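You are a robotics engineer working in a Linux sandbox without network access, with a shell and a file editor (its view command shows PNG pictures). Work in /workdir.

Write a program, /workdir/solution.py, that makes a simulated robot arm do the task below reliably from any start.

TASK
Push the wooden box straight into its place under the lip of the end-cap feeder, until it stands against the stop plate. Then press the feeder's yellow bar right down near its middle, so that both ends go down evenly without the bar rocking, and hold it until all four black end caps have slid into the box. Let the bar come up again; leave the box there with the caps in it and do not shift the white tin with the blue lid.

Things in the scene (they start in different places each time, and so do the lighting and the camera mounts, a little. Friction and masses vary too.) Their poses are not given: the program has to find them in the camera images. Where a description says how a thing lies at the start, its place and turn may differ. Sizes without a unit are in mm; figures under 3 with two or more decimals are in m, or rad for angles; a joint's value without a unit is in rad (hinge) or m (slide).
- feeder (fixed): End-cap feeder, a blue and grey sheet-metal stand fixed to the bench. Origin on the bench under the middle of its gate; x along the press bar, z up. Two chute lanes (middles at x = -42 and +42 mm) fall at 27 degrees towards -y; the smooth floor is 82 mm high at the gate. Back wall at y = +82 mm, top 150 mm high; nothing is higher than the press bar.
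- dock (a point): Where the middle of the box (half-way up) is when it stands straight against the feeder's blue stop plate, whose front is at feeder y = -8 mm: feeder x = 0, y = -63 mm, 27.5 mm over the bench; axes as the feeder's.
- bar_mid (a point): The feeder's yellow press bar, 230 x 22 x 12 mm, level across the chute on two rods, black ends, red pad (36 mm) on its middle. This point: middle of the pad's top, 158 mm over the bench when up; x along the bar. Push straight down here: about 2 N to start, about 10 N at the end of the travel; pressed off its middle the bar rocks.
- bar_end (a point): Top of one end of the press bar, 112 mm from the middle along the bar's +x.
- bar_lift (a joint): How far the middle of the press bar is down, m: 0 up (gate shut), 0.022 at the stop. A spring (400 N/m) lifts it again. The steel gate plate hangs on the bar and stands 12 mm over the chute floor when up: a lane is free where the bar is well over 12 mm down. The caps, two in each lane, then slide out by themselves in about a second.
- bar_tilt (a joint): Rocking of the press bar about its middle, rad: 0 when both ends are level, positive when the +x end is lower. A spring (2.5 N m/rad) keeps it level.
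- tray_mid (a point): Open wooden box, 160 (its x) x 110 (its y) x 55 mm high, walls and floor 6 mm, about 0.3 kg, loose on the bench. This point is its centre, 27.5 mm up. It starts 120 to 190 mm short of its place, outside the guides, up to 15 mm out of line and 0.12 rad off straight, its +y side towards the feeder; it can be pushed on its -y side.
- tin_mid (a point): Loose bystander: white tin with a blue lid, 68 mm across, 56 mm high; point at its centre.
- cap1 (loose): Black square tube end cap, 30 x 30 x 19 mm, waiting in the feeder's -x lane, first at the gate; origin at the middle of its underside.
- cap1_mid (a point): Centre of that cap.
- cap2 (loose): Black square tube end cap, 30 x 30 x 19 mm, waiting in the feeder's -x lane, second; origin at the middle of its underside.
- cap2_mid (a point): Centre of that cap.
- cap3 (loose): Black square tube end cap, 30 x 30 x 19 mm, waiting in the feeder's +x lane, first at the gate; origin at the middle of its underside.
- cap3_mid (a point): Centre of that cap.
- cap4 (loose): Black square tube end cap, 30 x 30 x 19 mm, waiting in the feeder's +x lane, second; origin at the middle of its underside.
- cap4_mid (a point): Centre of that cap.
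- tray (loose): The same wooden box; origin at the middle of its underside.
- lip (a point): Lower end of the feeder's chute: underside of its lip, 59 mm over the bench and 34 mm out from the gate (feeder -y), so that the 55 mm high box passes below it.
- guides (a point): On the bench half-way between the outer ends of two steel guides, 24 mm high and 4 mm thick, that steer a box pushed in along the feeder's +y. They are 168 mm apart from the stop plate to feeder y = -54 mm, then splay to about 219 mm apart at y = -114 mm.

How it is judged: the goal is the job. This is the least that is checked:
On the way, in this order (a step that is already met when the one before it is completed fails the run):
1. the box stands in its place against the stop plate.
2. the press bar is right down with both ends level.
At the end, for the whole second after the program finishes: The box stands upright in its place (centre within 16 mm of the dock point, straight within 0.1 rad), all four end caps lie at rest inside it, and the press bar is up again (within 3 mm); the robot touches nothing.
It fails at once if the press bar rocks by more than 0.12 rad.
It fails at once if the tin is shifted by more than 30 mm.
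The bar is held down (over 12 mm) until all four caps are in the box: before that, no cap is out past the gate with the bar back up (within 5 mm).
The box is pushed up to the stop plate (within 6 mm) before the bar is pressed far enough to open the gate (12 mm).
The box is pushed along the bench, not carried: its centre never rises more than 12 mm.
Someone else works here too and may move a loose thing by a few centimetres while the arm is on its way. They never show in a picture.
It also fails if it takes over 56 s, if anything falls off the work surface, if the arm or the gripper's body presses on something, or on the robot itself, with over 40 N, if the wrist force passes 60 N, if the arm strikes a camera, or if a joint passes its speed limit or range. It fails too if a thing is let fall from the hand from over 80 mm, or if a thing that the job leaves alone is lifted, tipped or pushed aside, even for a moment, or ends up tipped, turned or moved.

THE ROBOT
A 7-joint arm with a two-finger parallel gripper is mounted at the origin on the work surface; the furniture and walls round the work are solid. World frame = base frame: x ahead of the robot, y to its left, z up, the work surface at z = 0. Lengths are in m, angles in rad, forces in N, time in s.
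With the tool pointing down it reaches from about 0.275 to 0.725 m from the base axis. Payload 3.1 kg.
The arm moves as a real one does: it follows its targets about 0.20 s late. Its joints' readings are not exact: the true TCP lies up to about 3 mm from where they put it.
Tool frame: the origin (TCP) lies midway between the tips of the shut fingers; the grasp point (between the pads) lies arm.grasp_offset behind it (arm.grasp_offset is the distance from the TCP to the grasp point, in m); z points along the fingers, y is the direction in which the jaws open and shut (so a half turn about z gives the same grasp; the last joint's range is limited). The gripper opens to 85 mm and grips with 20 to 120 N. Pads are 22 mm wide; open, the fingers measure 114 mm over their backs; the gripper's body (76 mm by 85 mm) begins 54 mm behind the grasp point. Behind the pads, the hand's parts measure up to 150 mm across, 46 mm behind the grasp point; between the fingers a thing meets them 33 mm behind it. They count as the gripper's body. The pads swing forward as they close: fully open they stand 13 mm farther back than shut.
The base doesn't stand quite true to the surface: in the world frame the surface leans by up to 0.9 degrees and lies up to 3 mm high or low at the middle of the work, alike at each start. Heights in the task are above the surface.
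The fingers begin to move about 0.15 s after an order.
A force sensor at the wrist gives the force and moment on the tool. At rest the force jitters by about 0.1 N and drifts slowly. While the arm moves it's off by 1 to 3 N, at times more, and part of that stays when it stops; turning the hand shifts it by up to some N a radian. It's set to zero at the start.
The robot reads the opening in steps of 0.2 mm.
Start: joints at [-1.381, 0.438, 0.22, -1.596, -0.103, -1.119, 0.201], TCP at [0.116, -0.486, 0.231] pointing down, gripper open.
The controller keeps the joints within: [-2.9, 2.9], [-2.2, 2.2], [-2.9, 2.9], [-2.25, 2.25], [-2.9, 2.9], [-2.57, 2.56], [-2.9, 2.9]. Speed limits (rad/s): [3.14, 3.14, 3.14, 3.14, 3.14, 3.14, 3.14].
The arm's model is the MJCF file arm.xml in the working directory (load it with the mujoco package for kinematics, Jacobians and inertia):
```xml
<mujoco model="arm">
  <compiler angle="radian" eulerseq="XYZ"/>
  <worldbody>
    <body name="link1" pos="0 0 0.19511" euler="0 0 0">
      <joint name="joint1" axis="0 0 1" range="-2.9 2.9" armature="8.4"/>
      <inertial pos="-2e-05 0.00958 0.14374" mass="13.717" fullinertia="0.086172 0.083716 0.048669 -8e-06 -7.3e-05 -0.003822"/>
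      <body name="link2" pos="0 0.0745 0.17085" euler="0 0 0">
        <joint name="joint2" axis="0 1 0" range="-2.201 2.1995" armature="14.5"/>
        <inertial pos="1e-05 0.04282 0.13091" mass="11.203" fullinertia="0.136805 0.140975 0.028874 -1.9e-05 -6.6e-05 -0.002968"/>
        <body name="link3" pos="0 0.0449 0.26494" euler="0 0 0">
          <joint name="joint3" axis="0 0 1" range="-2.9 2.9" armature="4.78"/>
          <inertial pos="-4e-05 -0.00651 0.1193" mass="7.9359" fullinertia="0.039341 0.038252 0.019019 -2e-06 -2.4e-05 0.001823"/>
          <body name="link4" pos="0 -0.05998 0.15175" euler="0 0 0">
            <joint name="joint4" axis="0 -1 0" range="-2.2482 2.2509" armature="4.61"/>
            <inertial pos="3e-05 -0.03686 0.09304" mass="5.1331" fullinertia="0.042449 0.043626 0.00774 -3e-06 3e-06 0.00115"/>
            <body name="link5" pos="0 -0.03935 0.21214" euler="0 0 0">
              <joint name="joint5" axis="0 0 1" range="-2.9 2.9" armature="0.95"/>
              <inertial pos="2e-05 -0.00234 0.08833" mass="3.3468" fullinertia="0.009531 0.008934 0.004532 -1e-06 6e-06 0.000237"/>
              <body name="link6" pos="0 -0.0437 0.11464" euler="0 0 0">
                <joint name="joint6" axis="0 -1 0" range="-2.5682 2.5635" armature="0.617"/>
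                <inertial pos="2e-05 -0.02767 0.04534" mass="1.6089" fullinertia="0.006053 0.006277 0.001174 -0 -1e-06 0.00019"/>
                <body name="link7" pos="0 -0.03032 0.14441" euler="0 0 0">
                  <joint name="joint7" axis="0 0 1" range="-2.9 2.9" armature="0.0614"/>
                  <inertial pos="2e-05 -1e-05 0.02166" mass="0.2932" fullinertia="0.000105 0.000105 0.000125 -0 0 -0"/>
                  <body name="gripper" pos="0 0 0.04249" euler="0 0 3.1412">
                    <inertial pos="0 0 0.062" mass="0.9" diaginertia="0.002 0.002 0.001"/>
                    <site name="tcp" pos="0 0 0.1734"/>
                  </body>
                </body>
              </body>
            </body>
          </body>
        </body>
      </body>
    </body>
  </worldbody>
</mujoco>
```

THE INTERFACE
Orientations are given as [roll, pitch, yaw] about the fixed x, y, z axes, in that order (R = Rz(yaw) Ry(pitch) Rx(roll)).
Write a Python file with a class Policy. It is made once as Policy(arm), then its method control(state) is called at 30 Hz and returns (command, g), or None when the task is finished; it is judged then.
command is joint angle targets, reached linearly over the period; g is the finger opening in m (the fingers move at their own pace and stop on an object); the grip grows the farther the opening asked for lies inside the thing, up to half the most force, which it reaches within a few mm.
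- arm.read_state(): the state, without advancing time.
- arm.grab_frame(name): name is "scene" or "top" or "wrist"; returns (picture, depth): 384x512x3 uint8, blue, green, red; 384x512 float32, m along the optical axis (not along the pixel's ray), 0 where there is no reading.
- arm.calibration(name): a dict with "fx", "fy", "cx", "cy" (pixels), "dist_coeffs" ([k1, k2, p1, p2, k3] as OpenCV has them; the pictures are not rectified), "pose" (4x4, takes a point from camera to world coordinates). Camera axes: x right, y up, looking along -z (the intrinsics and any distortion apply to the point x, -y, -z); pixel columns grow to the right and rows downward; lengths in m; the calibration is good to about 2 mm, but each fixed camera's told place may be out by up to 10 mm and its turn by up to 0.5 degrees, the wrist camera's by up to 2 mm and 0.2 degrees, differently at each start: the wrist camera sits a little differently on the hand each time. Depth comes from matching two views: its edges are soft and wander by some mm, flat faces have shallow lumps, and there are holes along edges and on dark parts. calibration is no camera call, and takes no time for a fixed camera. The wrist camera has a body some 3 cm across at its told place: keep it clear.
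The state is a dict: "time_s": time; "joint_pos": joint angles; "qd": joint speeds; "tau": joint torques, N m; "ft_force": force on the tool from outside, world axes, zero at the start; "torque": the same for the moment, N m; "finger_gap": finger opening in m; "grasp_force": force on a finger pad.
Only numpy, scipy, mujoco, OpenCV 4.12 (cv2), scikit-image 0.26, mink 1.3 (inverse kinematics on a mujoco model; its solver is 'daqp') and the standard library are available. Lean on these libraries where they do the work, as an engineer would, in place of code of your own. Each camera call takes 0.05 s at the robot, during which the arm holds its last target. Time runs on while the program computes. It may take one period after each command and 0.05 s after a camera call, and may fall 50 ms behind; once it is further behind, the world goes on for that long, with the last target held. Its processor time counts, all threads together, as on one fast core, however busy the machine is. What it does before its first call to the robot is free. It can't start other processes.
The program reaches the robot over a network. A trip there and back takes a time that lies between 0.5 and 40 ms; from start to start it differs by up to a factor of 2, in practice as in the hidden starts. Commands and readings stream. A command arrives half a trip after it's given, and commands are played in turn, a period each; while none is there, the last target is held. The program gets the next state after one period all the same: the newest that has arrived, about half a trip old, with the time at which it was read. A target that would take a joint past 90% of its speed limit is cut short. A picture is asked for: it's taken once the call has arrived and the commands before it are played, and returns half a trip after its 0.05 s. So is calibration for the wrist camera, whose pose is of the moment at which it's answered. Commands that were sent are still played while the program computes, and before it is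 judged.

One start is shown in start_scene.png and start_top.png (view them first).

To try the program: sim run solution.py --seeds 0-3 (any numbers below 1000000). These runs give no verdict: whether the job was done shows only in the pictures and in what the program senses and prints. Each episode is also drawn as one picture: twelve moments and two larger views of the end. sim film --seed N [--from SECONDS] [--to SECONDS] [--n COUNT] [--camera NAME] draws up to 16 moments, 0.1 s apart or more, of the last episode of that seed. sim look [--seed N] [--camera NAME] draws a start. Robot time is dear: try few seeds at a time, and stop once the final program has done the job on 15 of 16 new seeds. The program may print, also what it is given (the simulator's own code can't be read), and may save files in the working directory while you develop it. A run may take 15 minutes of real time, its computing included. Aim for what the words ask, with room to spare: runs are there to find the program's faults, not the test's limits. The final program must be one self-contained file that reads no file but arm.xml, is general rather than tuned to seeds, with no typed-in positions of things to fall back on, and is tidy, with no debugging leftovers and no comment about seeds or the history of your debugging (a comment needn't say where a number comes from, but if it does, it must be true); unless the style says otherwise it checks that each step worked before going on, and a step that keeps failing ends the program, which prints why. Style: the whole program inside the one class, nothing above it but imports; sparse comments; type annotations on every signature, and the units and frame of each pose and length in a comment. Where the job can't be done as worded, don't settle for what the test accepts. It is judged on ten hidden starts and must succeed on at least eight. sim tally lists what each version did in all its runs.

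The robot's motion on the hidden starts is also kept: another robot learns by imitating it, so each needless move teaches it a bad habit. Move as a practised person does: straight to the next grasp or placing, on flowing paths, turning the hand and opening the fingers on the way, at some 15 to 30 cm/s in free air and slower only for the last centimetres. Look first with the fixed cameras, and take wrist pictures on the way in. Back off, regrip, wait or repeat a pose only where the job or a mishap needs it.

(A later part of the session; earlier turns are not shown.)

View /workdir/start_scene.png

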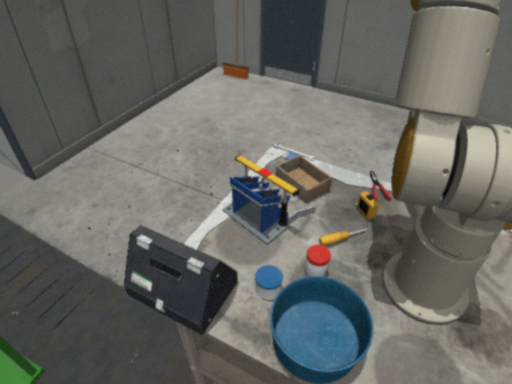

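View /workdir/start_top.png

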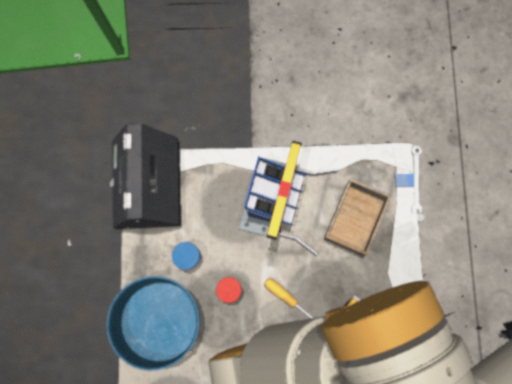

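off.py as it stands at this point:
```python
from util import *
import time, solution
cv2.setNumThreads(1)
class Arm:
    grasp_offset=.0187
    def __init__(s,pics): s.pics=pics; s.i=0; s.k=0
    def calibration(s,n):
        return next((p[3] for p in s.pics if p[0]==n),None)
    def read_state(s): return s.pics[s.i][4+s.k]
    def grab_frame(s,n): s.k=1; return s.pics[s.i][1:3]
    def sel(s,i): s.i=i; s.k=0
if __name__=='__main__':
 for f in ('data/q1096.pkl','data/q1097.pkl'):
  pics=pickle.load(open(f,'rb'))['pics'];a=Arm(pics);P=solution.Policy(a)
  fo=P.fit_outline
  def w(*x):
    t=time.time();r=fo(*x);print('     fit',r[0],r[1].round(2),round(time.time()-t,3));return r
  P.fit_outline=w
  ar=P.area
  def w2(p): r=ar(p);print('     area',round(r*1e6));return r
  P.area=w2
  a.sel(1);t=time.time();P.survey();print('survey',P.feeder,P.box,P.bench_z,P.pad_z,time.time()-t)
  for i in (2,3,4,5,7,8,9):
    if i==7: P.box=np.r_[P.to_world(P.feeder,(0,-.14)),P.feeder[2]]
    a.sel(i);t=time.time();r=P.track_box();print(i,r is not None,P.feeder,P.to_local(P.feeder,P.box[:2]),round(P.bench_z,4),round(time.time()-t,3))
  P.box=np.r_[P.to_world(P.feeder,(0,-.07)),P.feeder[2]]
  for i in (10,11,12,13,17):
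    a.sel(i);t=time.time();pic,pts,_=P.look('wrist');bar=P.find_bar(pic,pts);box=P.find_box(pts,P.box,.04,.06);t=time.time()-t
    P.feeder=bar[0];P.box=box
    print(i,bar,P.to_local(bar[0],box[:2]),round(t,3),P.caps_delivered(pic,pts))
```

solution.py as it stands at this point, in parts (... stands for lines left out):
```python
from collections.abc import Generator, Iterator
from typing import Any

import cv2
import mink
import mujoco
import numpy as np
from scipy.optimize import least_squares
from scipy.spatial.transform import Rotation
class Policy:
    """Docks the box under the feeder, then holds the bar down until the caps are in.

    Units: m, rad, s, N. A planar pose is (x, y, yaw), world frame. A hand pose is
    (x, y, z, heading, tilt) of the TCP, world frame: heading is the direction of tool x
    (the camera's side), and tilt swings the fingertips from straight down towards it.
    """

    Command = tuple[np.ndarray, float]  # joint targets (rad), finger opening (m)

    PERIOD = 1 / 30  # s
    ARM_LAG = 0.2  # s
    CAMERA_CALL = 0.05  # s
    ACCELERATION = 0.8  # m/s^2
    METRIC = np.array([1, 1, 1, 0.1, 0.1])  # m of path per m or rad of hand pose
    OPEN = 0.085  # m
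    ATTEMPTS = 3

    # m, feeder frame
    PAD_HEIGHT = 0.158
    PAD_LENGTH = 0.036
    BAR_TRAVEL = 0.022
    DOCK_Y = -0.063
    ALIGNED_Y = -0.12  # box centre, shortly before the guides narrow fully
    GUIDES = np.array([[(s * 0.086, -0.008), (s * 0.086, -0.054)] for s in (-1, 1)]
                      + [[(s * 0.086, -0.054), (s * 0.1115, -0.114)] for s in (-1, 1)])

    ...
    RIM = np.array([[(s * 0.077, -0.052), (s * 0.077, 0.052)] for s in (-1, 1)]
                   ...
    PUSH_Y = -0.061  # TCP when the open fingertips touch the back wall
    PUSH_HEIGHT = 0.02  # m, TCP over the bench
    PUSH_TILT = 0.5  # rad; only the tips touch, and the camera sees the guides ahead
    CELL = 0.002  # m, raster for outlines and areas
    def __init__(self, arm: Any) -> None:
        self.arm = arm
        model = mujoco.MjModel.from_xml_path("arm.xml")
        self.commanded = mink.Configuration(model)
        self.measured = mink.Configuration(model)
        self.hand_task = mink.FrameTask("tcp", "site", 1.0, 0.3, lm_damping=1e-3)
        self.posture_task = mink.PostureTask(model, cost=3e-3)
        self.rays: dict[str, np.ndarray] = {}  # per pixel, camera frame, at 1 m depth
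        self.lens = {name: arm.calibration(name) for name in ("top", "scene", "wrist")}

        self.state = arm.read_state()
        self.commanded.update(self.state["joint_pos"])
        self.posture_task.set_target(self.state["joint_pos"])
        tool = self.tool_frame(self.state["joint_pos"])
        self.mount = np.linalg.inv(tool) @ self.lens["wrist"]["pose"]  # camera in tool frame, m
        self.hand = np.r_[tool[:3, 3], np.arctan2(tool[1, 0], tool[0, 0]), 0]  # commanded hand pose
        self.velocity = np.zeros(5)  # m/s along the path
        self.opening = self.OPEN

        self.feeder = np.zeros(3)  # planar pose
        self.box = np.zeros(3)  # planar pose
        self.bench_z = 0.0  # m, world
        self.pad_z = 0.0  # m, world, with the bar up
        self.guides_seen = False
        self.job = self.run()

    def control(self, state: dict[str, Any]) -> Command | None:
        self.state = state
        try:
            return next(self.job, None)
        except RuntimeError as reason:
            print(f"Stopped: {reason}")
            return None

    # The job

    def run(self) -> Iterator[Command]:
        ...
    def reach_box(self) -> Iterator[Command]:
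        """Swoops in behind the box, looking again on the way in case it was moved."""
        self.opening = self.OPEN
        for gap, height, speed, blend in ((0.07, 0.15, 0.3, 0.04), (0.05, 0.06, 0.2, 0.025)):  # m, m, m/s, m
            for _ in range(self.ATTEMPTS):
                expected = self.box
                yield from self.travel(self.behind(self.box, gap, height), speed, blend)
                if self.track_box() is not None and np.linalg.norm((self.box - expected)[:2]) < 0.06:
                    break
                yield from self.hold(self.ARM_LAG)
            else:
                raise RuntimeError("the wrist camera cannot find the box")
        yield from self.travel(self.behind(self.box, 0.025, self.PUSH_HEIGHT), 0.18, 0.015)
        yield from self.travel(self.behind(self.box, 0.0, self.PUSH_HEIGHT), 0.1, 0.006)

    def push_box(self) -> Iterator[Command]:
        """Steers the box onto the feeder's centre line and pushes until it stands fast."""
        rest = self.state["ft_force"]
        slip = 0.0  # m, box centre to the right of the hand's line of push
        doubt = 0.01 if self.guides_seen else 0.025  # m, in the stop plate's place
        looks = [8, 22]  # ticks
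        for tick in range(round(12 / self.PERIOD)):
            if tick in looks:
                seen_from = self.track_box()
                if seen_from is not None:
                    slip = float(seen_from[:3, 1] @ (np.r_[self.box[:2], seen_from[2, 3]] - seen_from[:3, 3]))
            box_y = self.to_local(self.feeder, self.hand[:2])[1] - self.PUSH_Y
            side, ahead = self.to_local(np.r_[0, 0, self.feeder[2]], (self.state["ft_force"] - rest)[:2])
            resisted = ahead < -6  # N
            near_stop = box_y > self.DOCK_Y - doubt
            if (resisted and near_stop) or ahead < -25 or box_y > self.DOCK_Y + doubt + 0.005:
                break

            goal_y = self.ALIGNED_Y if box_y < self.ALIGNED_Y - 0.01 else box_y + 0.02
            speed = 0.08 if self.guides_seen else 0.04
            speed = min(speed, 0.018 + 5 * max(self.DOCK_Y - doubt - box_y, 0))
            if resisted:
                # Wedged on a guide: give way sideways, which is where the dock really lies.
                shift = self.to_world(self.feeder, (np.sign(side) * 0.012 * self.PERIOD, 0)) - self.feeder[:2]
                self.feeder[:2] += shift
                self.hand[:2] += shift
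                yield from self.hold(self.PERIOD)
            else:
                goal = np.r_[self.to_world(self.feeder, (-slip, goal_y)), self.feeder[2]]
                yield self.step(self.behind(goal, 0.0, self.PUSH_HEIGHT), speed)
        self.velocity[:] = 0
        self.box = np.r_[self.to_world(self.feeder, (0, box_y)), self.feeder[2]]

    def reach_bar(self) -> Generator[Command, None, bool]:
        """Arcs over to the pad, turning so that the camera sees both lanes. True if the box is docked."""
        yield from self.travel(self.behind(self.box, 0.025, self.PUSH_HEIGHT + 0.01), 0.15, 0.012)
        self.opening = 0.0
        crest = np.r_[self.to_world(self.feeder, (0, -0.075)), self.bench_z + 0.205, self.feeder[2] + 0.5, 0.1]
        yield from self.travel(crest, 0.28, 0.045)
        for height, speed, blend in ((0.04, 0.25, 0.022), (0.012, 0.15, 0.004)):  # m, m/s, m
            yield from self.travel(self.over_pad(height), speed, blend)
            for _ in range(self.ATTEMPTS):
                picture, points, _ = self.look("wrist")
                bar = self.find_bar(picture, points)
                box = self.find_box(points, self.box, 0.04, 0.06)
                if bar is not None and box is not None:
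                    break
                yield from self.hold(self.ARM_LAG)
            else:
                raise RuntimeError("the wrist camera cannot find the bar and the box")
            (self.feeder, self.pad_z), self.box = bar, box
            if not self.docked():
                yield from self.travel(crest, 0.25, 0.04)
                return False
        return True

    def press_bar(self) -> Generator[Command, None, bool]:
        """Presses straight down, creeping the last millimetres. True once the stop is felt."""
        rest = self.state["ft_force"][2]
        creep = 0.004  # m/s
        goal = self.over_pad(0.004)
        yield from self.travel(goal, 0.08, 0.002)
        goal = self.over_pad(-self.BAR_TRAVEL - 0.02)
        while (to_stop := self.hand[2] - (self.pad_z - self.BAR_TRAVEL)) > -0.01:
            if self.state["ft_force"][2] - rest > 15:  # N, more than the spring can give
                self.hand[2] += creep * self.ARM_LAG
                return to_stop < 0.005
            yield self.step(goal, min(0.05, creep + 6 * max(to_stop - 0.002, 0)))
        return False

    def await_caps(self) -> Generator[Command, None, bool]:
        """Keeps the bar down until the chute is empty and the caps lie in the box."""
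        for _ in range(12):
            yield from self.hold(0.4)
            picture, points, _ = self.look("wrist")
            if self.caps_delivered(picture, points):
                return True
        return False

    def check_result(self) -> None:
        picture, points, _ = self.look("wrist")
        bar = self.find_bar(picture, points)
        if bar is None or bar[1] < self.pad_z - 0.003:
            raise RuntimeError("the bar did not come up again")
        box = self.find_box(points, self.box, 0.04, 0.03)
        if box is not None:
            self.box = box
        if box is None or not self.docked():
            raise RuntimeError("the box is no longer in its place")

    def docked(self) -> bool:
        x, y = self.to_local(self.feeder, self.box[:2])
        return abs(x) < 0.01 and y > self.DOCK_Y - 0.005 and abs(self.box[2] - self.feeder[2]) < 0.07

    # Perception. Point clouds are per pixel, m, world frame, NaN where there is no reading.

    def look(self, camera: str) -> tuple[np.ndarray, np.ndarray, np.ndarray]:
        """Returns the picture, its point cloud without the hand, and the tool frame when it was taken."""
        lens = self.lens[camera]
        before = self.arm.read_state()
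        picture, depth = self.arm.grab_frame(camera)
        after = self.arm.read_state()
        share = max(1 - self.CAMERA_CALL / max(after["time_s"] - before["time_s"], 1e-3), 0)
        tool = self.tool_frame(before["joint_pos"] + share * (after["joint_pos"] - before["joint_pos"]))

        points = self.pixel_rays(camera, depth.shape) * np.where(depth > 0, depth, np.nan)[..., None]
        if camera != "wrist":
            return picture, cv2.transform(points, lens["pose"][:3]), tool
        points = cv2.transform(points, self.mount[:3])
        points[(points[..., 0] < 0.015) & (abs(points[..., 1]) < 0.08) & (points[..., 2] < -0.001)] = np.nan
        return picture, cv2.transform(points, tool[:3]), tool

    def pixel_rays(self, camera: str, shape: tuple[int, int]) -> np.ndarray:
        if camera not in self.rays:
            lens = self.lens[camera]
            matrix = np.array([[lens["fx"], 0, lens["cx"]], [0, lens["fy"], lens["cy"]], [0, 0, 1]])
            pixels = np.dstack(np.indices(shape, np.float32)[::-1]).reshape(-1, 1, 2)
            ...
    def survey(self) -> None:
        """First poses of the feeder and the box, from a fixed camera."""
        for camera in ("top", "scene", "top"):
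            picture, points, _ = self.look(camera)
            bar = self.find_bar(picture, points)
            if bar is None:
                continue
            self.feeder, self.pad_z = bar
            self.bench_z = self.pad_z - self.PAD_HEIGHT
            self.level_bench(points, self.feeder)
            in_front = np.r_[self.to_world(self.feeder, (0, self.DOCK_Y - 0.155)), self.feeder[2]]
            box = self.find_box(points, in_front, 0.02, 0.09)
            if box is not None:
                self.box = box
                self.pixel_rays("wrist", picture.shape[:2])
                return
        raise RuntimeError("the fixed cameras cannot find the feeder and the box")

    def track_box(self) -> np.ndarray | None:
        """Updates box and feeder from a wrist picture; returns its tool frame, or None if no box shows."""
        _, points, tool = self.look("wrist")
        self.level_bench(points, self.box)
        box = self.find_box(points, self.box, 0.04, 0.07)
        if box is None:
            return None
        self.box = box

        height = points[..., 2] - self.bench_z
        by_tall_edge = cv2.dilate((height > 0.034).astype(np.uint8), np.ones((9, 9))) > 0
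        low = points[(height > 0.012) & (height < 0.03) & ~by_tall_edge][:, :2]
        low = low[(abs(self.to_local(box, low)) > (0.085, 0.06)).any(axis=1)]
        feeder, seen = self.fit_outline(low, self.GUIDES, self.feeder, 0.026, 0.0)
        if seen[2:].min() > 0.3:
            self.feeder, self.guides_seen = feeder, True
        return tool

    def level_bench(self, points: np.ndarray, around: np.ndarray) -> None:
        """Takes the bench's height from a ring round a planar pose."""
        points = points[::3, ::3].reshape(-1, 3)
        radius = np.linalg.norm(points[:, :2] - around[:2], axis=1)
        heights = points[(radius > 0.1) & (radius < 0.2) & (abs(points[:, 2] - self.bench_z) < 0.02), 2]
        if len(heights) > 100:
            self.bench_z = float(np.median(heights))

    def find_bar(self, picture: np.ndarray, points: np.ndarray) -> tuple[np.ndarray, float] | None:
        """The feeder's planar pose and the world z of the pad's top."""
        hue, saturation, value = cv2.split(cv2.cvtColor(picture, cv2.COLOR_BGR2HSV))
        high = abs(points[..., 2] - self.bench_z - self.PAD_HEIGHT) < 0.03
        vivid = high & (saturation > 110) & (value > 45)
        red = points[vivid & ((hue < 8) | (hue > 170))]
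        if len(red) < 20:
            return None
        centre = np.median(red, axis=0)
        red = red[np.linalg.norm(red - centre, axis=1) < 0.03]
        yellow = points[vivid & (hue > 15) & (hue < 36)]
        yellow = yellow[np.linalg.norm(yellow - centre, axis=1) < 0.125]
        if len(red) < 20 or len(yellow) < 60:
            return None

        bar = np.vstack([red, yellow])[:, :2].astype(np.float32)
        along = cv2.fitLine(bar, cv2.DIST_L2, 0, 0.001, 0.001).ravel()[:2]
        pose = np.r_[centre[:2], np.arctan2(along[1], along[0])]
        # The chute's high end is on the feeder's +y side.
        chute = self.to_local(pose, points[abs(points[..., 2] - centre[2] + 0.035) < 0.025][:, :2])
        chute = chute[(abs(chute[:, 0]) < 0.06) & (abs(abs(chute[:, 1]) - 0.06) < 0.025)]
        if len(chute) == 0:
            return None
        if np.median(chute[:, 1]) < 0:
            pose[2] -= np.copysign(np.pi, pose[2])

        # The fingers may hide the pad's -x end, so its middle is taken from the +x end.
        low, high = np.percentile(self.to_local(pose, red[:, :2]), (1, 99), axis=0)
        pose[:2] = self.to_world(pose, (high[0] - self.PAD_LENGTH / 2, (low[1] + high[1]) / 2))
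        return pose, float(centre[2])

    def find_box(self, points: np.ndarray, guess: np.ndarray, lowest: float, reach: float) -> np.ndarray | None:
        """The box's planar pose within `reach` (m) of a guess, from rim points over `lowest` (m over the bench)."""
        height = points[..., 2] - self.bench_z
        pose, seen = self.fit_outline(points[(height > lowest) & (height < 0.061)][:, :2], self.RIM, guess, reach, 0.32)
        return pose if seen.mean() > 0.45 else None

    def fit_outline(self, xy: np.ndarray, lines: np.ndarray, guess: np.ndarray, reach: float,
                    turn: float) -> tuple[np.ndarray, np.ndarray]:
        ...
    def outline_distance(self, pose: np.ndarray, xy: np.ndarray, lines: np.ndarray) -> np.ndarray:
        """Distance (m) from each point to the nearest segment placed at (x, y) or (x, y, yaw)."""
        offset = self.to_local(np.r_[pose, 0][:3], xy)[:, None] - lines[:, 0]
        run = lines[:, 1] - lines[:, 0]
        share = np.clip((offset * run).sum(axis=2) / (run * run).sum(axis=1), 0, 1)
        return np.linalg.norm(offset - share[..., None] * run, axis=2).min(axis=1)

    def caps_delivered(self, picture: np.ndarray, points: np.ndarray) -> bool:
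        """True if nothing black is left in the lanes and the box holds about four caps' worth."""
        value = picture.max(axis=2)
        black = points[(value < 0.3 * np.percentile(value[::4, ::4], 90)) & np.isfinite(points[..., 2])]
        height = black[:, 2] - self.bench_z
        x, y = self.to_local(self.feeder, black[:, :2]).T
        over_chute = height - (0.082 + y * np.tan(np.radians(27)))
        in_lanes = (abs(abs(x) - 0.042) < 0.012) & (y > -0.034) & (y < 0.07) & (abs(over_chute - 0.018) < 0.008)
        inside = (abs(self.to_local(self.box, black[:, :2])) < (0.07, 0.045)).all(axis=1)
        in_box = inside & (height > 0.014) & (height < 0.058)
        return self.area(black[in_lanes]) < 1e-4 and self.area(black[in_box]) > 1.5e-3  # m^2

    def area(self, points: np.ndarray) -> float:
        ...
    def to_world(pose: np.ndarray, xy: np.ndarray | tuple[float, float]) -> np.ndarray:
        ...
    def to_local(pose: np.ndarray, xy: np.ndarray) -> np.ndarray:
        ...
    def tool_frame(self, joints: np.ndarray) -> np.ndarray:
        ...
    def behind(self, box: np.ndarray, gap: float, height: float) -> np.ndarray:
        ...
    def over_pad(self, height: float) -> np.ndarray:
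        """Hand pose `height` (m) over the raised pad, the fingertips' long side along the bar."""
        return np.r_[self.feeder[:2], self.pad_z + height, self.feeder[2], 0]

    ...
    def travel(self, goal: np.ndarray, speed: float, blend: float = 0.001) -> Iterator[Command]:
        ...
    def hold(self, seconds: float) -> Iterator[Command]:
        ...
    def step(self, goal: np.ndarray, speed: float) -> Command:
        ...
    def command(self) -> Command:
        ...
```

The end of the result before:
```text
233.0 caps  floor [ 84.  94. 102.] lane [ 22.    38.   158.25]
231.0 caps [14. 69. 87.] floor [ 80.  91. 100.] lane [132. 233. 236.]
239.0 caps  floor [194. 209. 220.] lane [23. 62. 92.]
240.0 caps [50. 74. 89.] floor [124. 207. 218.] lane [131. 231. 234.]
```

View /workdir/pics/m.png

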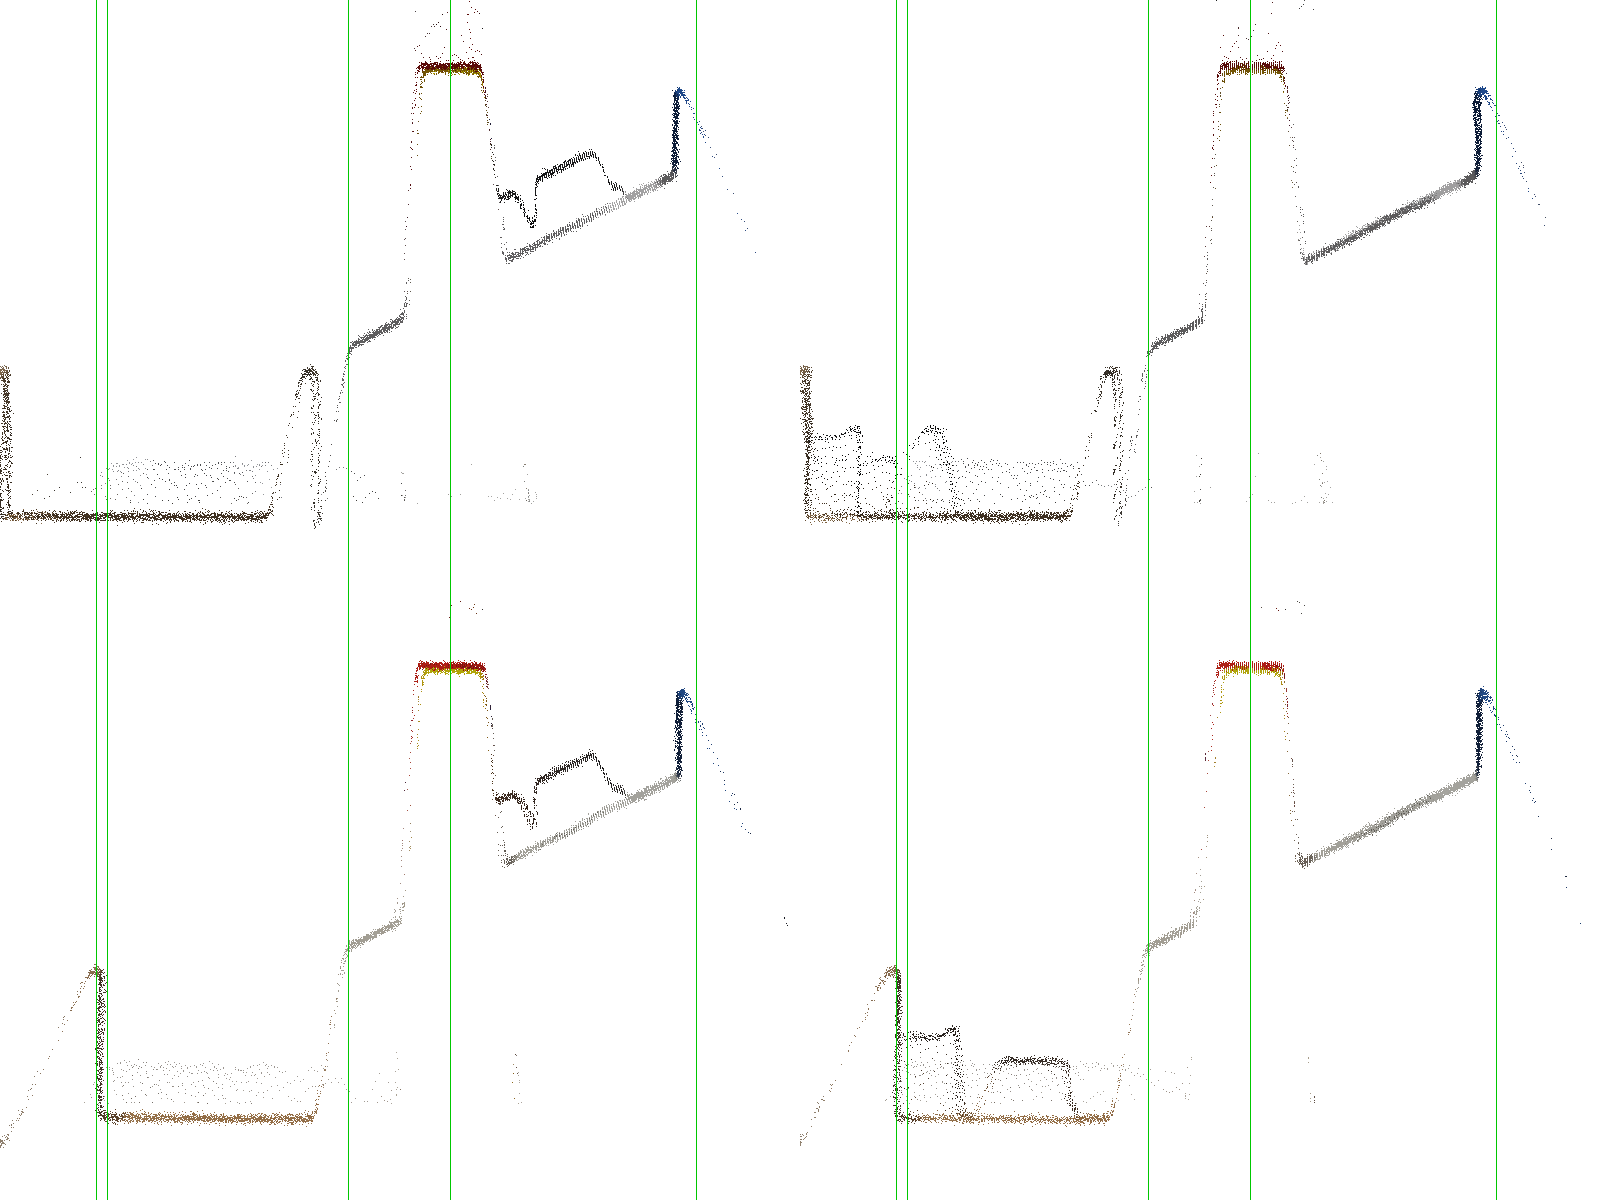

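```bash
cd /workdir; cat > t5.py <<'E'
from off import *
out=[]
for f,yaw in (('data/q1096.pkl',-.436),('data/q1097.pkl',-.132)):
  pics=pickle.load(open(f,'rb'))['pics'];a=Arm(pics);P=solution.Policy(a);a.sel(1);P.survey()
  row=[]
  for i in (10,11):
    a.sel(i);pic,pts,_=P.look('wrist');bar=P.find_bar(pic,pts);F=bar[0].astype(float);F[2]=yaw
    ok=np.isfinite(pts[...,2]);L=P.to_local(F,pts[ok][:,:2]);h=pts[ok][:,2]-bar[1]+.158;c=pic[ok]
    im=np.full((600,900,3),255,np.uint8)
    k=(h>.012)&(h<.062)
    u=((L[k,0]+.15)*3000).astype(int);v=((.04-L[k,1])*3000).astype(int);g=(u>=0)&(u<899)&(v>=0)&(v<599)
    for du in (0,1):im[v[g],u[g]+du]=c[k][g]*.7
    for y in (0,-.008,-.054,-.118): cv2.line(im,(0,int((.04-y)*3000)),(900,int((.04-y)*3000)),(0,200,0),1)
    row.append(im)
  out.append(np.hstack(row))
out.append(cv2.resize(np.hstack([pics[10][1][:200,100:400],pics[11][1][20:220,130:430]]),None,fx=3,fy=3,interpolation=cv2.INTER_CUBIC))
cv2.imwrite('pics/m.png',np.vstack(out))
E
python t5.py
```

View /workdir/pics/m.png

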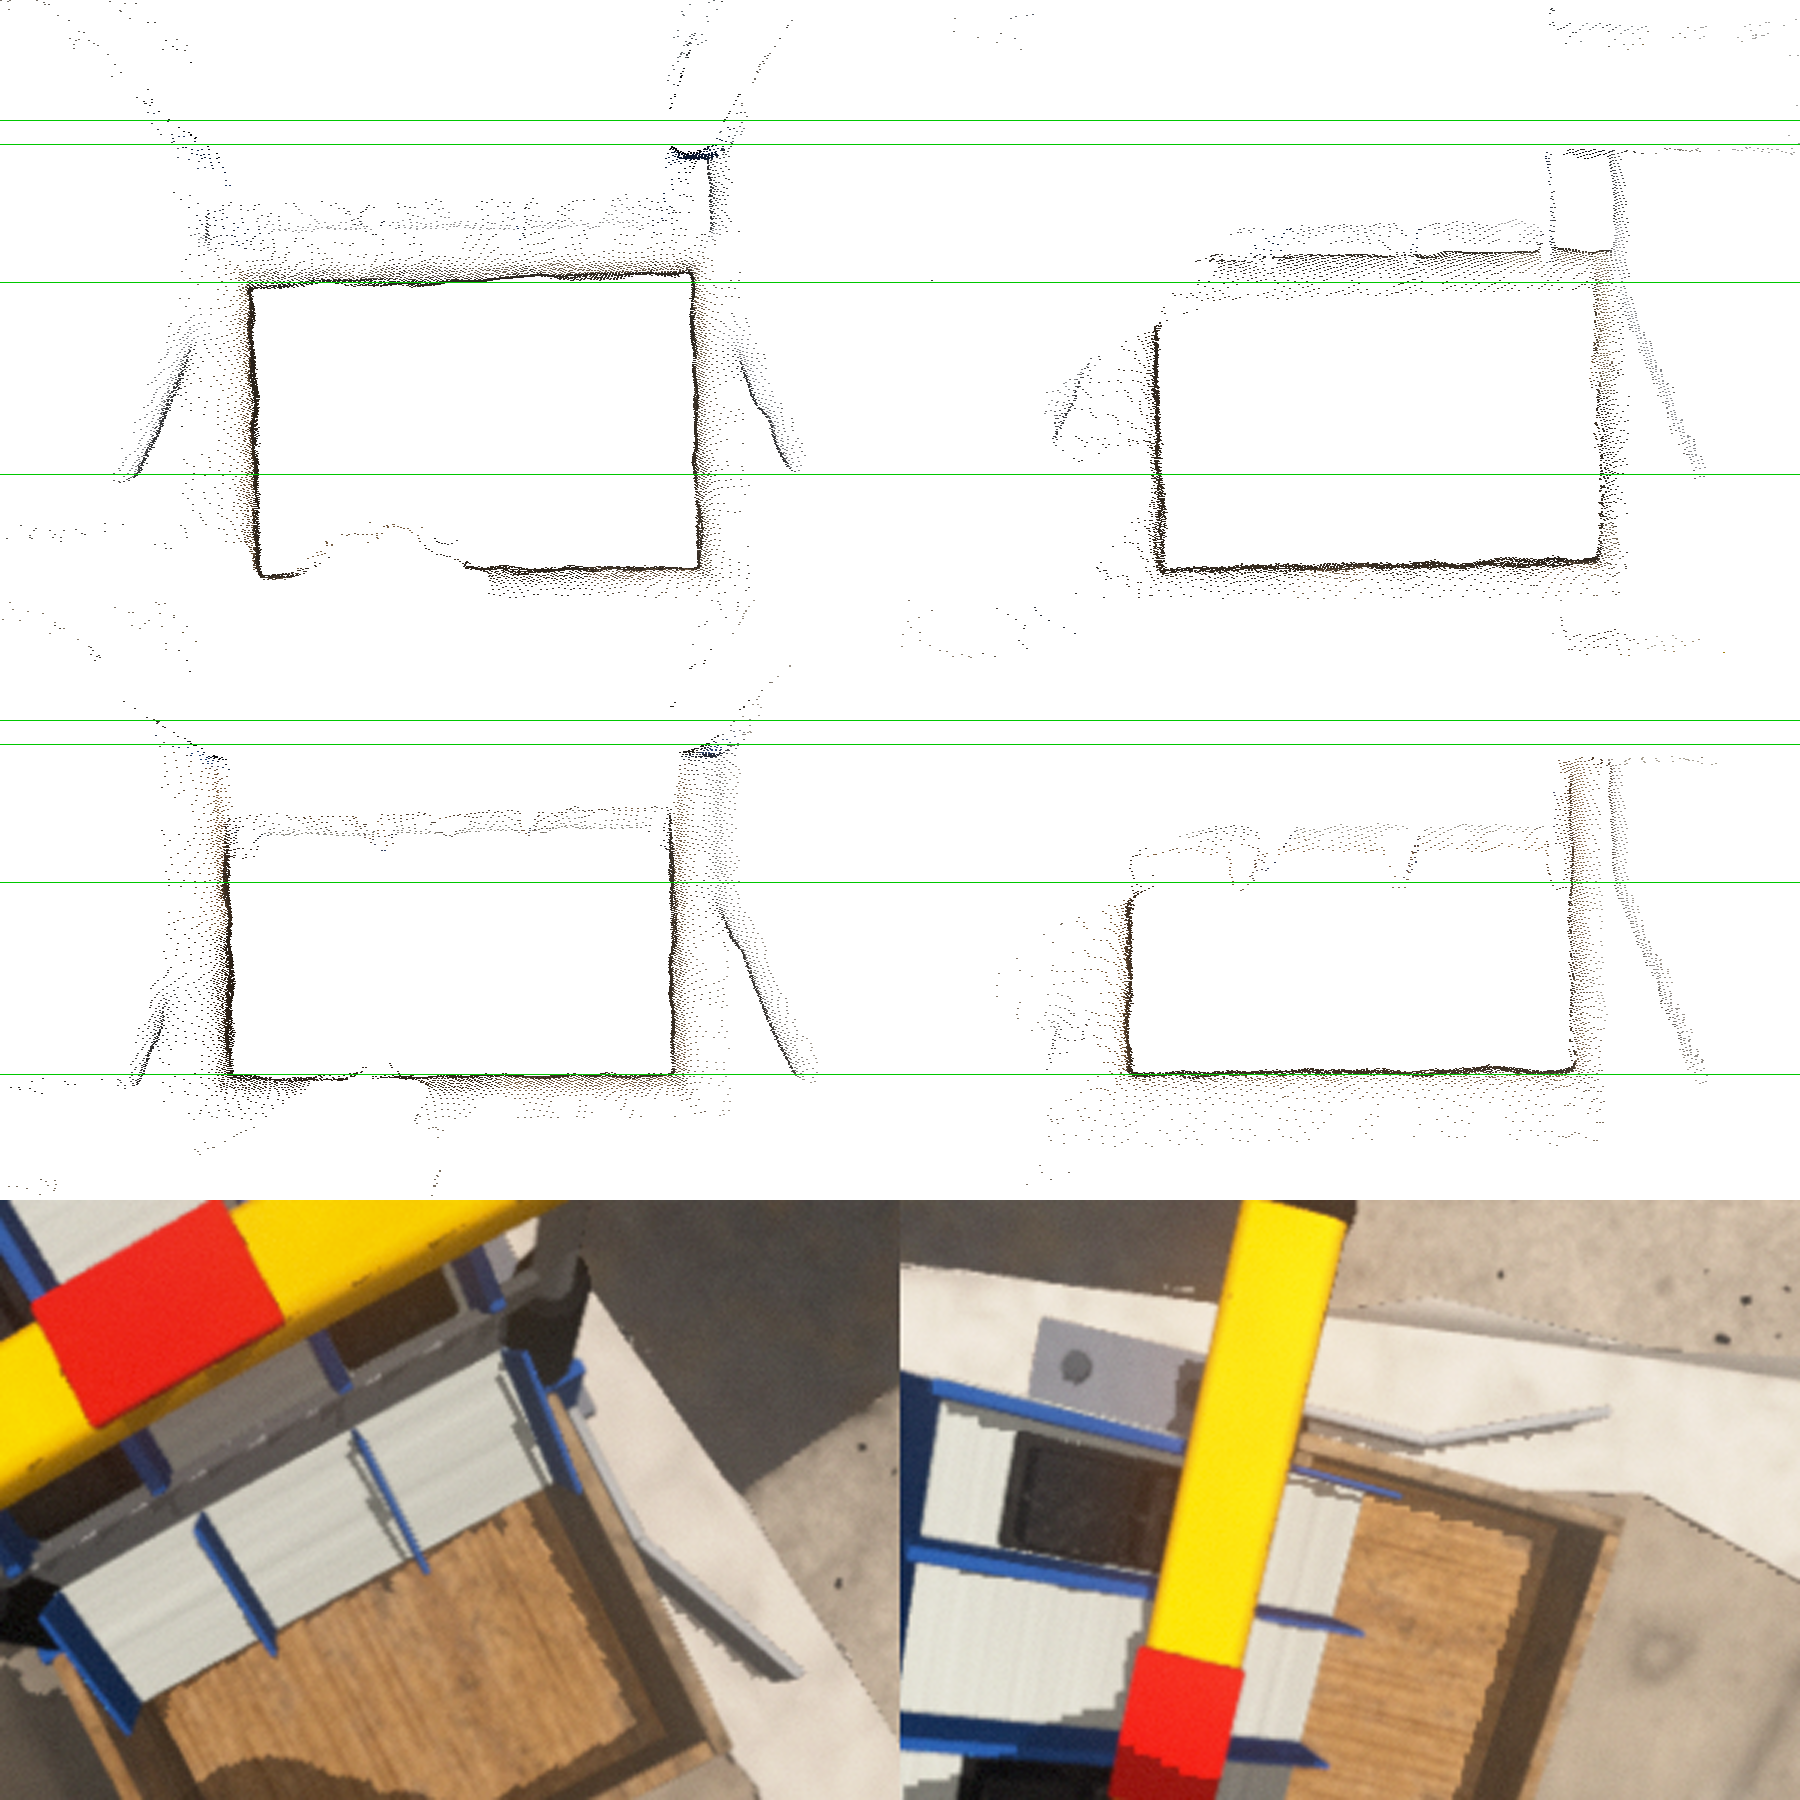

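```bash
cd /workdir; python - <<'E'
s=open('solution.py').read()
def R(a,b,n=1):
    global s
    assert s.count(a)==n,(a,s.count(a)); s=s.replace(a,b)
R("from typing import Any","from typing import Any, NamedTuple")
R('''opening (m)

''','''opening (m)

    class View(NamedTuple):
        picture: np.ndarray
        points: np.ndarray  # per pixel, m, world frame; NaN without a reading and on the hand
        rays: np.ndarray  # per pixel, m, camera frame, at 1 m depth
        camera: np.ndarray  # 4x4, m, world frame
        tool: np.ndarray  # 4x4, m, world frame

''')
R("CAMERA_CALL = 0.05  # s","PICTURE_AGE = 0.057  # s, when a camera call returns")
R("self.CAMERA_CALL","self.PICTURE_AGE")
R("    PAD_LENGTH","    PAD_Y = 0.004\n    PAD_LENGTH")
R("self.rays: dict[str, np.ndarray] = {}  # per pixel, camera frame, at 1 m depth","self.rays: dict[str, np.ndarray] = {}")
R('''                seen_from = self.track_box()
                if seen_from is not None:
                    slip = float(seen_from[:3, 1] @ (np.r_[self.box[:2], seen_from[2, 3]] - seen_from[:3, 3]))
''','''                view = self.look("wrist")
                if self.track_box(view):
                    slip = float(view.tool[:2, 1] @ (self.box[:2] - view.tool[:2, 3]))
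''')
R("self.track_box() is not None and","self.track_box(self.look(\"wrist\")) and")
R('''                picture, points, _ = self.look("wrist")
                bar = self.find_bar(picture, points)
                box = self.find_box(points, self.box, 0.04, 0.06)
''','''                view = self.look("wrist")
                bar = self.find_bar(view)
                box = self.find_box(view.points, self.box, 0.04, 0.06)
''')
R('''            picture, points, _ = self.look("wrist")
            if self.caps_delivered(picture, points):''','''            if self.caps_delivered(self.look("wrist")):''')
R('''        picture, points, _ = self.look("wrist")
        bar = self.find_bar(picture, points)
        if bar is None or''','''        view = self.look("wrist")
        bar = self.find_bar(view)
        if bar is None or''')
R("self.find_box(points, self.box, 0.04, 0.03)","self.find_box(view.points, self.box, 0.04, 0.03)")
R("# Perception. Point clouds are per pixel, m, world frame, NaN where there is no reading.","# Perception")
R('''-> tuple[np.ndarray, np.ndarray, np.ndarray]:
        """Returns the picture, its point cloud without the hand, and the tool frame when it was taken."""
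        lens = self.lens[camera]
''','''-> View:
''')
R('''        points = self.pixel_rays(camera, depth.shape) * np.where(depth > 0, depth, np.nan)[..., None]
        if camera != "wrist":
            return picture, cv2.transform(points, lens["pose"][:3]), tool
        points = cv2.transform(points, self.mount[:3])
        points[(points[..., 0] < 0.015) & (abs(points[..., 1]) < 0.08) & (points[..., 2] < -0.001)] = np.nan
        return picture, cv2.transform(points, tool[:3]), tool
''','''        pose = tool @ self.mount if camera == "wrist" else self.lens[camera]["pose"]
        rays = self.pixel_rays(camera, depth.shape)
        points = rays * np.where(depth > 0, depth, np.nan)[..., None]
        x, y, z = cv2.split(cv2.transform(points, (np.linalg.inv(tool) @ pose)[:3]))  # m, tool frame
        points[(x > -0.04) & (x < 0.015) & (abs(y) < 0.08) & (z < -0.001)] = np.nan
        return self.View(picture, cv2.transform(points, pose[:3]), rays, pose, tool)
''')
R('''            picture, points, _ = self.look(camera)
            bar = self.find_bar(picture, points)''','''            view = self.look(camera)
            bar = self.find_bar(view)''')
R("self.level_bench(points, self.feeder)","self.level_bench(view.points, self.feeder)")
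R("self.find_box(points, in_front","self.find_box(view.points, in_front")
R('"wrist", picture.shape','"wrist", view.picture.shape')
R('''    def track_box(self) -> np.ndarray | None:
        """Updates box and feeder from a wrist picture; returns its tool frame, or None if no box shows."""
        _, points, tool = self.look("wrist")
''','''    def track_box(self, view: View) -> bool:
        """Updates the box, and the feeder if both guides show. False if the box does not."""
        points = view.points
''')
R('''            return None
        self.box = box

''','''            return False
        self.box = box

''')
R("        return tool\n","        return True\n")
a=s.index("    def find_bar");b=s.index("    def find_box")
s=s[:a]+'''    def find_bar(self, view: View) -> tuple[np.ndarray, float] | None:
        """The feeder's planar pose and the world z (m) of the pad's top."""
        hue, saturation, value = cv2.split(cv2.cvtColor(view.picture, cv2.COLOR_BGR2HSV))
        high = abs(view.points[..., 2] - self.bench_z - self.PAD_HEIGHT) < 0.03
        vivid = (cv2.dilate(high.astype(np.uint8), np.ones((7, 7))) > 0) & (saturation > 110) & (value > 45)
        is_red = vivid & ((hue < 8) | (hue > 170))
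        if np.count_nonzero(is_red & high) < 20:
            return None
        centre = np.median(view.points[is_red & high], axis=0).astype(float)
        red = self.on_plane(view, is_red, centre[2])
        red = red[np.linalg.norm(red - centre[:2], axis=1) < 0.03]
        yellow = self.on_plane(view, vivid & (hue > 15) & (hue < 36), centre[2])
        yellow = yellow[np.linalg.norm(yellow - centre[:2], axis=1) < 0.125]
        if len(red) < 20 or len(yellow) < 60:
            return None

        along = cv2.fitLine(np.vstack([red, yellow]).astype(np.float32), cv2.DIST_L2, 0, 0.001, 0.001).ravel()
        pose = np.r_[centre[:2], np.arctan2(along[1], along[0])]
        # The chute's high end is on the feeder's +y side.
        chute = self.to_local(pose, view.points[abs(view.points[..., 2] - centre[2] + 0.035) < 0.025][:, :2])
        chute = chute[(abs(chute[:, 0]) < 0.06) & (abs(abs(chute[:, 1]) - 0.05) < 0.03)]
        if len(chute) and np.median(chute[:, 1]) < 0:
            pose[2] -= np.copysign(np.pi, pose[2])

        # The fingers may hide the pad's -x end, so its middle is taken from the +x end.
        least, most = np.percentile(self.to_local(pose, red), (1, 99), axis=0)
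        pose[:2] = self.to_world(pose, (most[0] - self.PAD_LENGTH / 2, (least[1] + most[1]) / 2 - self.PAD_Y))
        return pose, centre[2]

    @staticmethod
    def on_plane(view: View, mask: np.ndarray, z: float) -> np.ndarray:
        """World xy (m) where the pixels' rays meet the level plane at world `z` (m); crisper than depth."""
        rays = view.rays[mask] @ view.camera[:3, :3].T
        return view.camera[:2, 3] + rays[:, :2] * (z - view.camera[2, 3]) / rays[:, 2:]

'''+s[b:]
R("def caps_delivered(self, picture: np.ndarray, points: np.ndarray)","def caps_delivered(self, view: View)")
R('''        value = picture.max(axis=2)
        black = points[(value < 0.3 * np.percentile(value[::4, ::4], 90)) & np.isfinite(points[..., 2])]''','''        value = cv2.cvtColor(view.picture, cv2.COLOR_BGR2HSV)[..., 2]
        black = view.points[(value < 0.42 * np.percentile(value[::4, ::4], 90)) & np.isfinite(view.points[..., 2])]''')
R("np.r_[self.feeder[:2], self.pad_z + height","np.r_[self.to_world(self.feeder, (0, self.PAD_Y)), self.pad_z + height")
R("max(to_stop - 0.002, 0)","max(to_stop - 0.001, 0)")
open('solution.py','w').write(s)
s=open('off.py').read()
R("r=P.track_box();print(i,r is not None","r=P.track_box(P.look('wrist'));print(i,r")
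R("pic,pts,_=P.look('wrist');bar=P.find_bar(pic,pts);box=P.find_box(pts","v=P.look('wrist');bar=P.find_bar(v);box=P.find_box(v.points")
R("caps_delivered(pic,pts)","caps_delivered(v)")
open('off.py','w').write(s)
E
python off.py | grep -v fit
cat > devtail.py <<'E'

import pickle, os
Base = Policy
class Policy(Base):
    def __init__(s, arm):
        s.log=[]; s.pics=[]; s.real=arm; s.phase=''
        class A:
            def __getattr__(_, n): return getattr(arm, n)
            def grab_frame(_, n):
                s0=arm.read_state(); im,dp=arm.grab_frame(n); s1=arm.read_state()
                s.pics.append((n,im,dp,s.lens[n],s0,s1,s1)); return im,dp
        np.set_printoptions(precision=4,suppress=True,linewidth=200)
        super().__init__(A()); s.s0=s.state
    def t(s): return f"{s.state['time_s']:.2f}"
    def control(s, st):
        r=super().control(st)
        if r is None:
            pickle.dump(dict(log=s.log,pics=s.pics,s0=s.s0),open(f'data/r{os.getpid()}.pkl','wb')); print('pid',os.getpid())
        else: s.log.append((st,s.hand.copy(),r[0]))
        return r
    def rel(s): return np.r_[s.to_local(s.feeder,s.box[:2]),s.box[2]-s.feeder[2]]
    def survey(s): super().survey(); print('survey F',s.feeder,'rel',s.rel())
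    def track_box(s,v):
        r=super().track_box(v); print(s.t(),'track',r,s.guides_seen,'F',s.feeder[:2],'rel',s.rel(),round(s.bench_z,4)); return r
    def push_box(s):
        n=len(s.log); yield from super().push_box(); print(s.t(),'pushed',s.rel(),s.state['ft_force'].round(1),'max before',max(np.linalg.norm(l[0]['ft_force']) for l in s.log[n:-12]).round(1))
    def docked(s): r=super().docked(); print(s.t(),'docked',r,'F',s.feeder,round(s.pad_z,4),'rel',s.rel()); return r
    def press_bar(s):
        r=yield from super().press_bar(); print(s.t(),'pressed',r,'to_stop',round(s.tool_frame(s.state['joint_pos'])[2,3]-s.pad_z+.022,4)); return r
    def caps_delivered(s,v):
        s.ar=[]; r=super().caps_delivered(v); b=s.find_bar(v)
        hue,sat,val=cv2.split(cv2.cvtColor(v.picture,cv2.COLOR_BGR2HSV)); Y=v.points[(hue>15)&(hue<36)&(sat>150)&(abs(v.points[...,2]-s.pad_z+.024)<.012)]
        L=s.to_local(s.feeder,Y[:,:2]); k=(abs(L[:,1]-.004)<.006)&(L[:,0]>.022)&(L[:,0]<.1)
        print(s.t(),'caps',r,s.ar,'F',s.state['ft_force'].round(1),'slope',np.polyfit(L[k,0],Y[k,2],1)[0].round(3) if k.sum()>20 else None); return r
    def area(s,p): r=super().area(p); s.ar.append(round(r*1e6)); return r
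E
cat solution.py devtail.py > dev.py; sim run dev.py --seeds 0-3
```

```text
survey [ 0.4655 -0.0677 -0.4375] [ 0.3943 -0.2429 -0.5271] -0.002265023300424218 0.1562589704990387 0.08716535568237305
2 True [ 0.4655 -0.0677 -0.4375] [-0.0003 -0.1955] 0.002 0.039
3 True [ 0.4655 -0.0677 -0.4375] [ 0.0035 -0.1961] 0.0033 0.041
4 True [ 0.4609 -0.0759 -0.4375] [ 0.0071 -0.1874] 0.0046 0.038
5 True [ 0.4609 -0.0759 -0.4375] [ 0.0067 -0.1857] 0.0032 0.032
7 True [ 0.4639 -0.0715 -0.4375] [ 0.0064 -0.1456] 0.0024 0.043
8 True [ 0.4639 -0.0715 -0.4375] [ 0.0044 -0.1067] 0.0031 0.04
9 True [ 0.4639 -0.0715 -0.4375] [ 0.0051 -0.0968] 0.0029 0.055
     area 1052
10 (array([ 0.4592, -0.0712, -0.4409]), np.float64(0.16188639402389526)) [ 0.0092 -0.0944] 0.048 False
     area 1804
11 (array([ 0.4608, -0.0706, -0.4115]), np.float64(0.16297918558120728)) [ 0.0075 -0.0956] 0.044 False
     area 1752
12 (array([ 0.462 , -0.0697, -0.4134]), np.float64(0.16327573359012604)) [ 0.006  -0.0953] 0.044 False
     area 76
     area 3628
13 (array([ 0.4609, -0.0685, -0.4268]), np.float64(0.13480551540851593)) [ 0.0091 -0.0956] 0.049 True
     area 20
     area 3428
17 (array([ 0.462 , -0.0694, -0.4336]), np.float64(0.16322383284568787)) [ 0.0082 -0.0952] 0.046 True
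survey [ 0.5061  0.0913 -0.1384] [ 0.485  -0.0966 -0.2354] -0.0015335219213739038 0.15456026792526245 0.08704972267150879
2 True [ 0.5061  0.0913 -0.1384] [ 0.0113 -0.2059] -0.0008 0.06
3 True [ 0.5141  0.0726 -0.1384] [ 0.0031 -0.1887] -0.0001 0.05
4 True [ 0.5161  0.0753 -0.1384] [ 0.0022 -0.1909] 0.0005 0.061
5 True [ 0.5161  0.0753 -0.1384] [ 0.0029 -0.1912] -0.0004 0.052
7 True [ 0.5161  0.0753 -0.1384] [-0.0034 -0.1389] -0.0015 0.059
8 True [ 0.5161  0.0753 -0.1384] [-0.0042 -0.086 ] 0.0014 0.046
9 True [ 0.5161  0.0753 -0.1384] [-0.0044 -0.0642] -0.0035 0.039
     area 1076
10 (array([ 0.5115,  0.0759, -0.1156]), np.float64(0.15886715054512024)) [-0.0005 -0.0625] 0.031 False
     area 1708
11 (array([ 0.5146,  0.0776, -0.1261]), np.float64(0.1608617901802063)) [ 0.0007 -0.0654] 0.031 False
     area 1396
12 (array([ 0.5154,  0.0786, -0.0983]), np.float64(0.16104568541049957)) [-0.0028 -0.0654] 0.037 False
     area 48
     area 2968
13 (array([ 0.5158,  0.0787, -0.1079]), np.float64(0.13911502063274384)) [-0.0011 -0.0658] 0.029 True
     area 8
     area 2684
17 (array([ 0.5156,  0.0786, -0.0994]), np.float64(0.16101200878620148)) [-0.0024 -0.0642] 0.034 True
seed 0: ran (12.92 s, 0.06 s of it while the program computed)
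  peaks (forces smoothed over 0.04 s; joint_speed as a share of its limit): {'wrist_N': 21.41, 'joint_speed': 0.72}
  printed:
    survey F [ 0.4653 -0.0676 -0.4379] rel [ 0.0087 -0.1889 -0.1025]
    1.43 track True False F [ 0.4653 -0.0676] rel [ 0.0027 -0.1959 -0.047 ] 0.0022
    1.96 track True True F [ 0.4603 -0.0738] rel [ 0.008  -0.1886 -0.0446] 0.0028
    2.96 track True True F [ 0.4619 -0.0747] rel [ 0.0078 -0.1866 -0.0467] 0.0027
    3.49 track True True F [ 0.4636 -0.0712] rel [ 0.0038 -0.1593 -0.0187] 0.0026
    5.69 pushed [-0.     -0.0513  0.    ] [-3.3 -8.7  3. ] max before 3.8
    7.22 docked True F [ 0.4599 -0.0707 -0.4155] 0.1627 rel [ 0.0012 -0.0614  0.009 ]
    7.55 docked True F [ 0.4616 -0.0699 -0.4082] 0.1634 rel [ 0.0004 -0.0617 -0.0158]
    10.24 pressed True to_stop -0.0038
    10.64 caps True [68, 3500] F [-1.4  0.8 21.5] slope 0.004
    11.57 docked True F [ 0.4616 -0.0699 -0.4082] 0.1634 rel [ 0.0002 -0.0626 -0.021 ]
    Done: box in its place, caps in it, bar up.
    pid 1301
seed 1: ran (13.0 s, 0.05 s of it while the program computed)
  peaks (forces smoothed over 0.04 s; joint_speed as a share of its limit): {'wrist_N': 21.56, 'joint_speed': 0.59}
  printed:
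    survey F [ 0.5061  0.0911 -0.1367] rel [ 0.0049 -0.1891 -0.109 ]
    1.91 track True False F [0.5061 0.0911] rel [ 0.0107 -0.2035 -0.096 ] -0.0011
    2.48 track True True F [0.5149 0.0749] rel [ 0.0025 -0.1904 -0.0974] 0.0005
    3.43 track True True F [0.5151 0.0746] rel [ 0.0029 -0.1888 -0.0932] -0.0008
    3.97 track True True F [0.5162 0.0765] rel [ 0.0012 -0.1594 -0.0371] -0.0021
    6.06 pushed [-0.     -0.0532  0.    ] [-0.6 -6.   0.7] max before 2.5
    7.62 docked True F [ 0.5143  0.0783 -0.1202] 0.1606 rel [ 0.0019 -0.0628  0.0079]
    7.96 docked True F [ 0.5154  0.0781 -0.1092] 0.1613 rel [ 0.0004 -0.063  -0.0175]
    10.32 pressed True to_stop -0.0024
    10.72 caps True [60, 3332] F [-1.6  1.1 21.5] slope 0.004
    11.64 docked True F [ 0.5154  0.0781 -0.1092] 0.1613 rel [ 0.0005 -0.0645 -0.0194]
    Done: box in its place, caps in it, bar up.
    pid 1300
seed 2: ran (12.47 s, 0.06 s of it while the program computed)
  peaks (forces smoothed over 0.04 s; joint_speed as a share of its limit): {'wrist_N': 21.35, 'joint_speed': 0.64}
  printed:
    survey F [ 0.5061  0.0031 -0.404 ] rel [ 0.0054 -0.2003 -0.2077]
    1.55 track True False F [0.5061 0.0031] rel [-0.005  -0.2111 -0.2108] -0.0024
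    2.12 track True True F [ 0.4989 -0.0032] rel [ 0.002  -0.203  -0.2182] 0.0001
    3.08 track True True F [ 0.4989 -0.0032] rel [ 0.0028 -0.2019 -0.2163] 0.0005
    3.60 track True True F [ 0.5012 -0.0017] rel [-0.     -0.1738 -0.1194] 0.0009
    5.96 pushed [ 0.     -0.0517  0.    ] [-2.2 -7.   2.4] max before 2.4
    7.49 docked True F [ 0.4973 -0.0016 -0.385 ] 0.1599 rel [ 0.0053 -0.0632  0.0045]
    7.85 docked True F [ 0.4984 -0.0003 -0.3891] 0.1603 rel [ 0.0044 -0.0631 -0.0041]
    9.82 pressed True to_stop -0.0008
    10.22 caps True [92, 2620] F [-5.   0.7 20.9] slope 0.005
    11.11 docked False F [ 0.4984 -0.0003 -0.3891] 0.1603 rel [ 0.0042 -0.0686  0.0032]
    Stopped: the box is no longer in its place
    pid 1303
seed 3: ran (16.17 s, 0.07 s of it while the program computed)
  peaks (forces smoothed over 0.04 s; joint_speed as a share of its limit): {'wrist_N': 20.57, 'joint_speed': 0.59}
  printed:
    survey F [ 0.5097  0.0625 -0.204 ] rel [-0.0115 -0.223  -0.2195]
    1.69 track True False F [0.5097 0.0625] rel [-0.0138 -0.2188 -0.2065] -0.001
    2.28 track True False F [0.5097 0.0625] rel [-0.012  -0.2174 -0.1945] -0.0009
    3.28 track True False F [0.5097 0.0625] rel [-0.0103 -0.2168 -0.1896] 0.0011
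    3.81 track True False F [0.5097 0.0625] rel [-0.01  -0.206 -0.16 ] 0.0015
    8.93 pushed [ 0.     -0.0457  0.    ] [-0.9 -8.4  3.7] max before 2.2
    10.47 docked True F [ 0.511   0.0677 -0.1806] 0.1603 rel [-0.0016 -0.0626 -0.0075]
    10.86 docked True F [ 0.5124  0.0688 -0.1522] 0.1606 rel [-0.0047 -0.0624 -0.0487]
    13.06 pressed True to_stop -0.0016
    13.46 caps False [124] F [-1. -0. 20.] slope 0.004
    13.92 caps True [72, 2760] F [-1.1  0.  20.1] slope 0.005
    14.81 docked False F [ 0.5124  0.0688 -0.1522] 0.1606 rel [-0.0049 -0.0761 -0.0503]
    Stopped: the box is no longer in its place
    pid 1305
seed 0 drawn, picture: /workdir/pics/film_10_0.png
seed 1 drawn, picture: /workdir/pics/film_10_1.png
seed 2 drawn, picture: /workdir/pics/film_10_2.png
seed 3 drawn, picture: /workdir/pics/film_10_3.png
4 run
```

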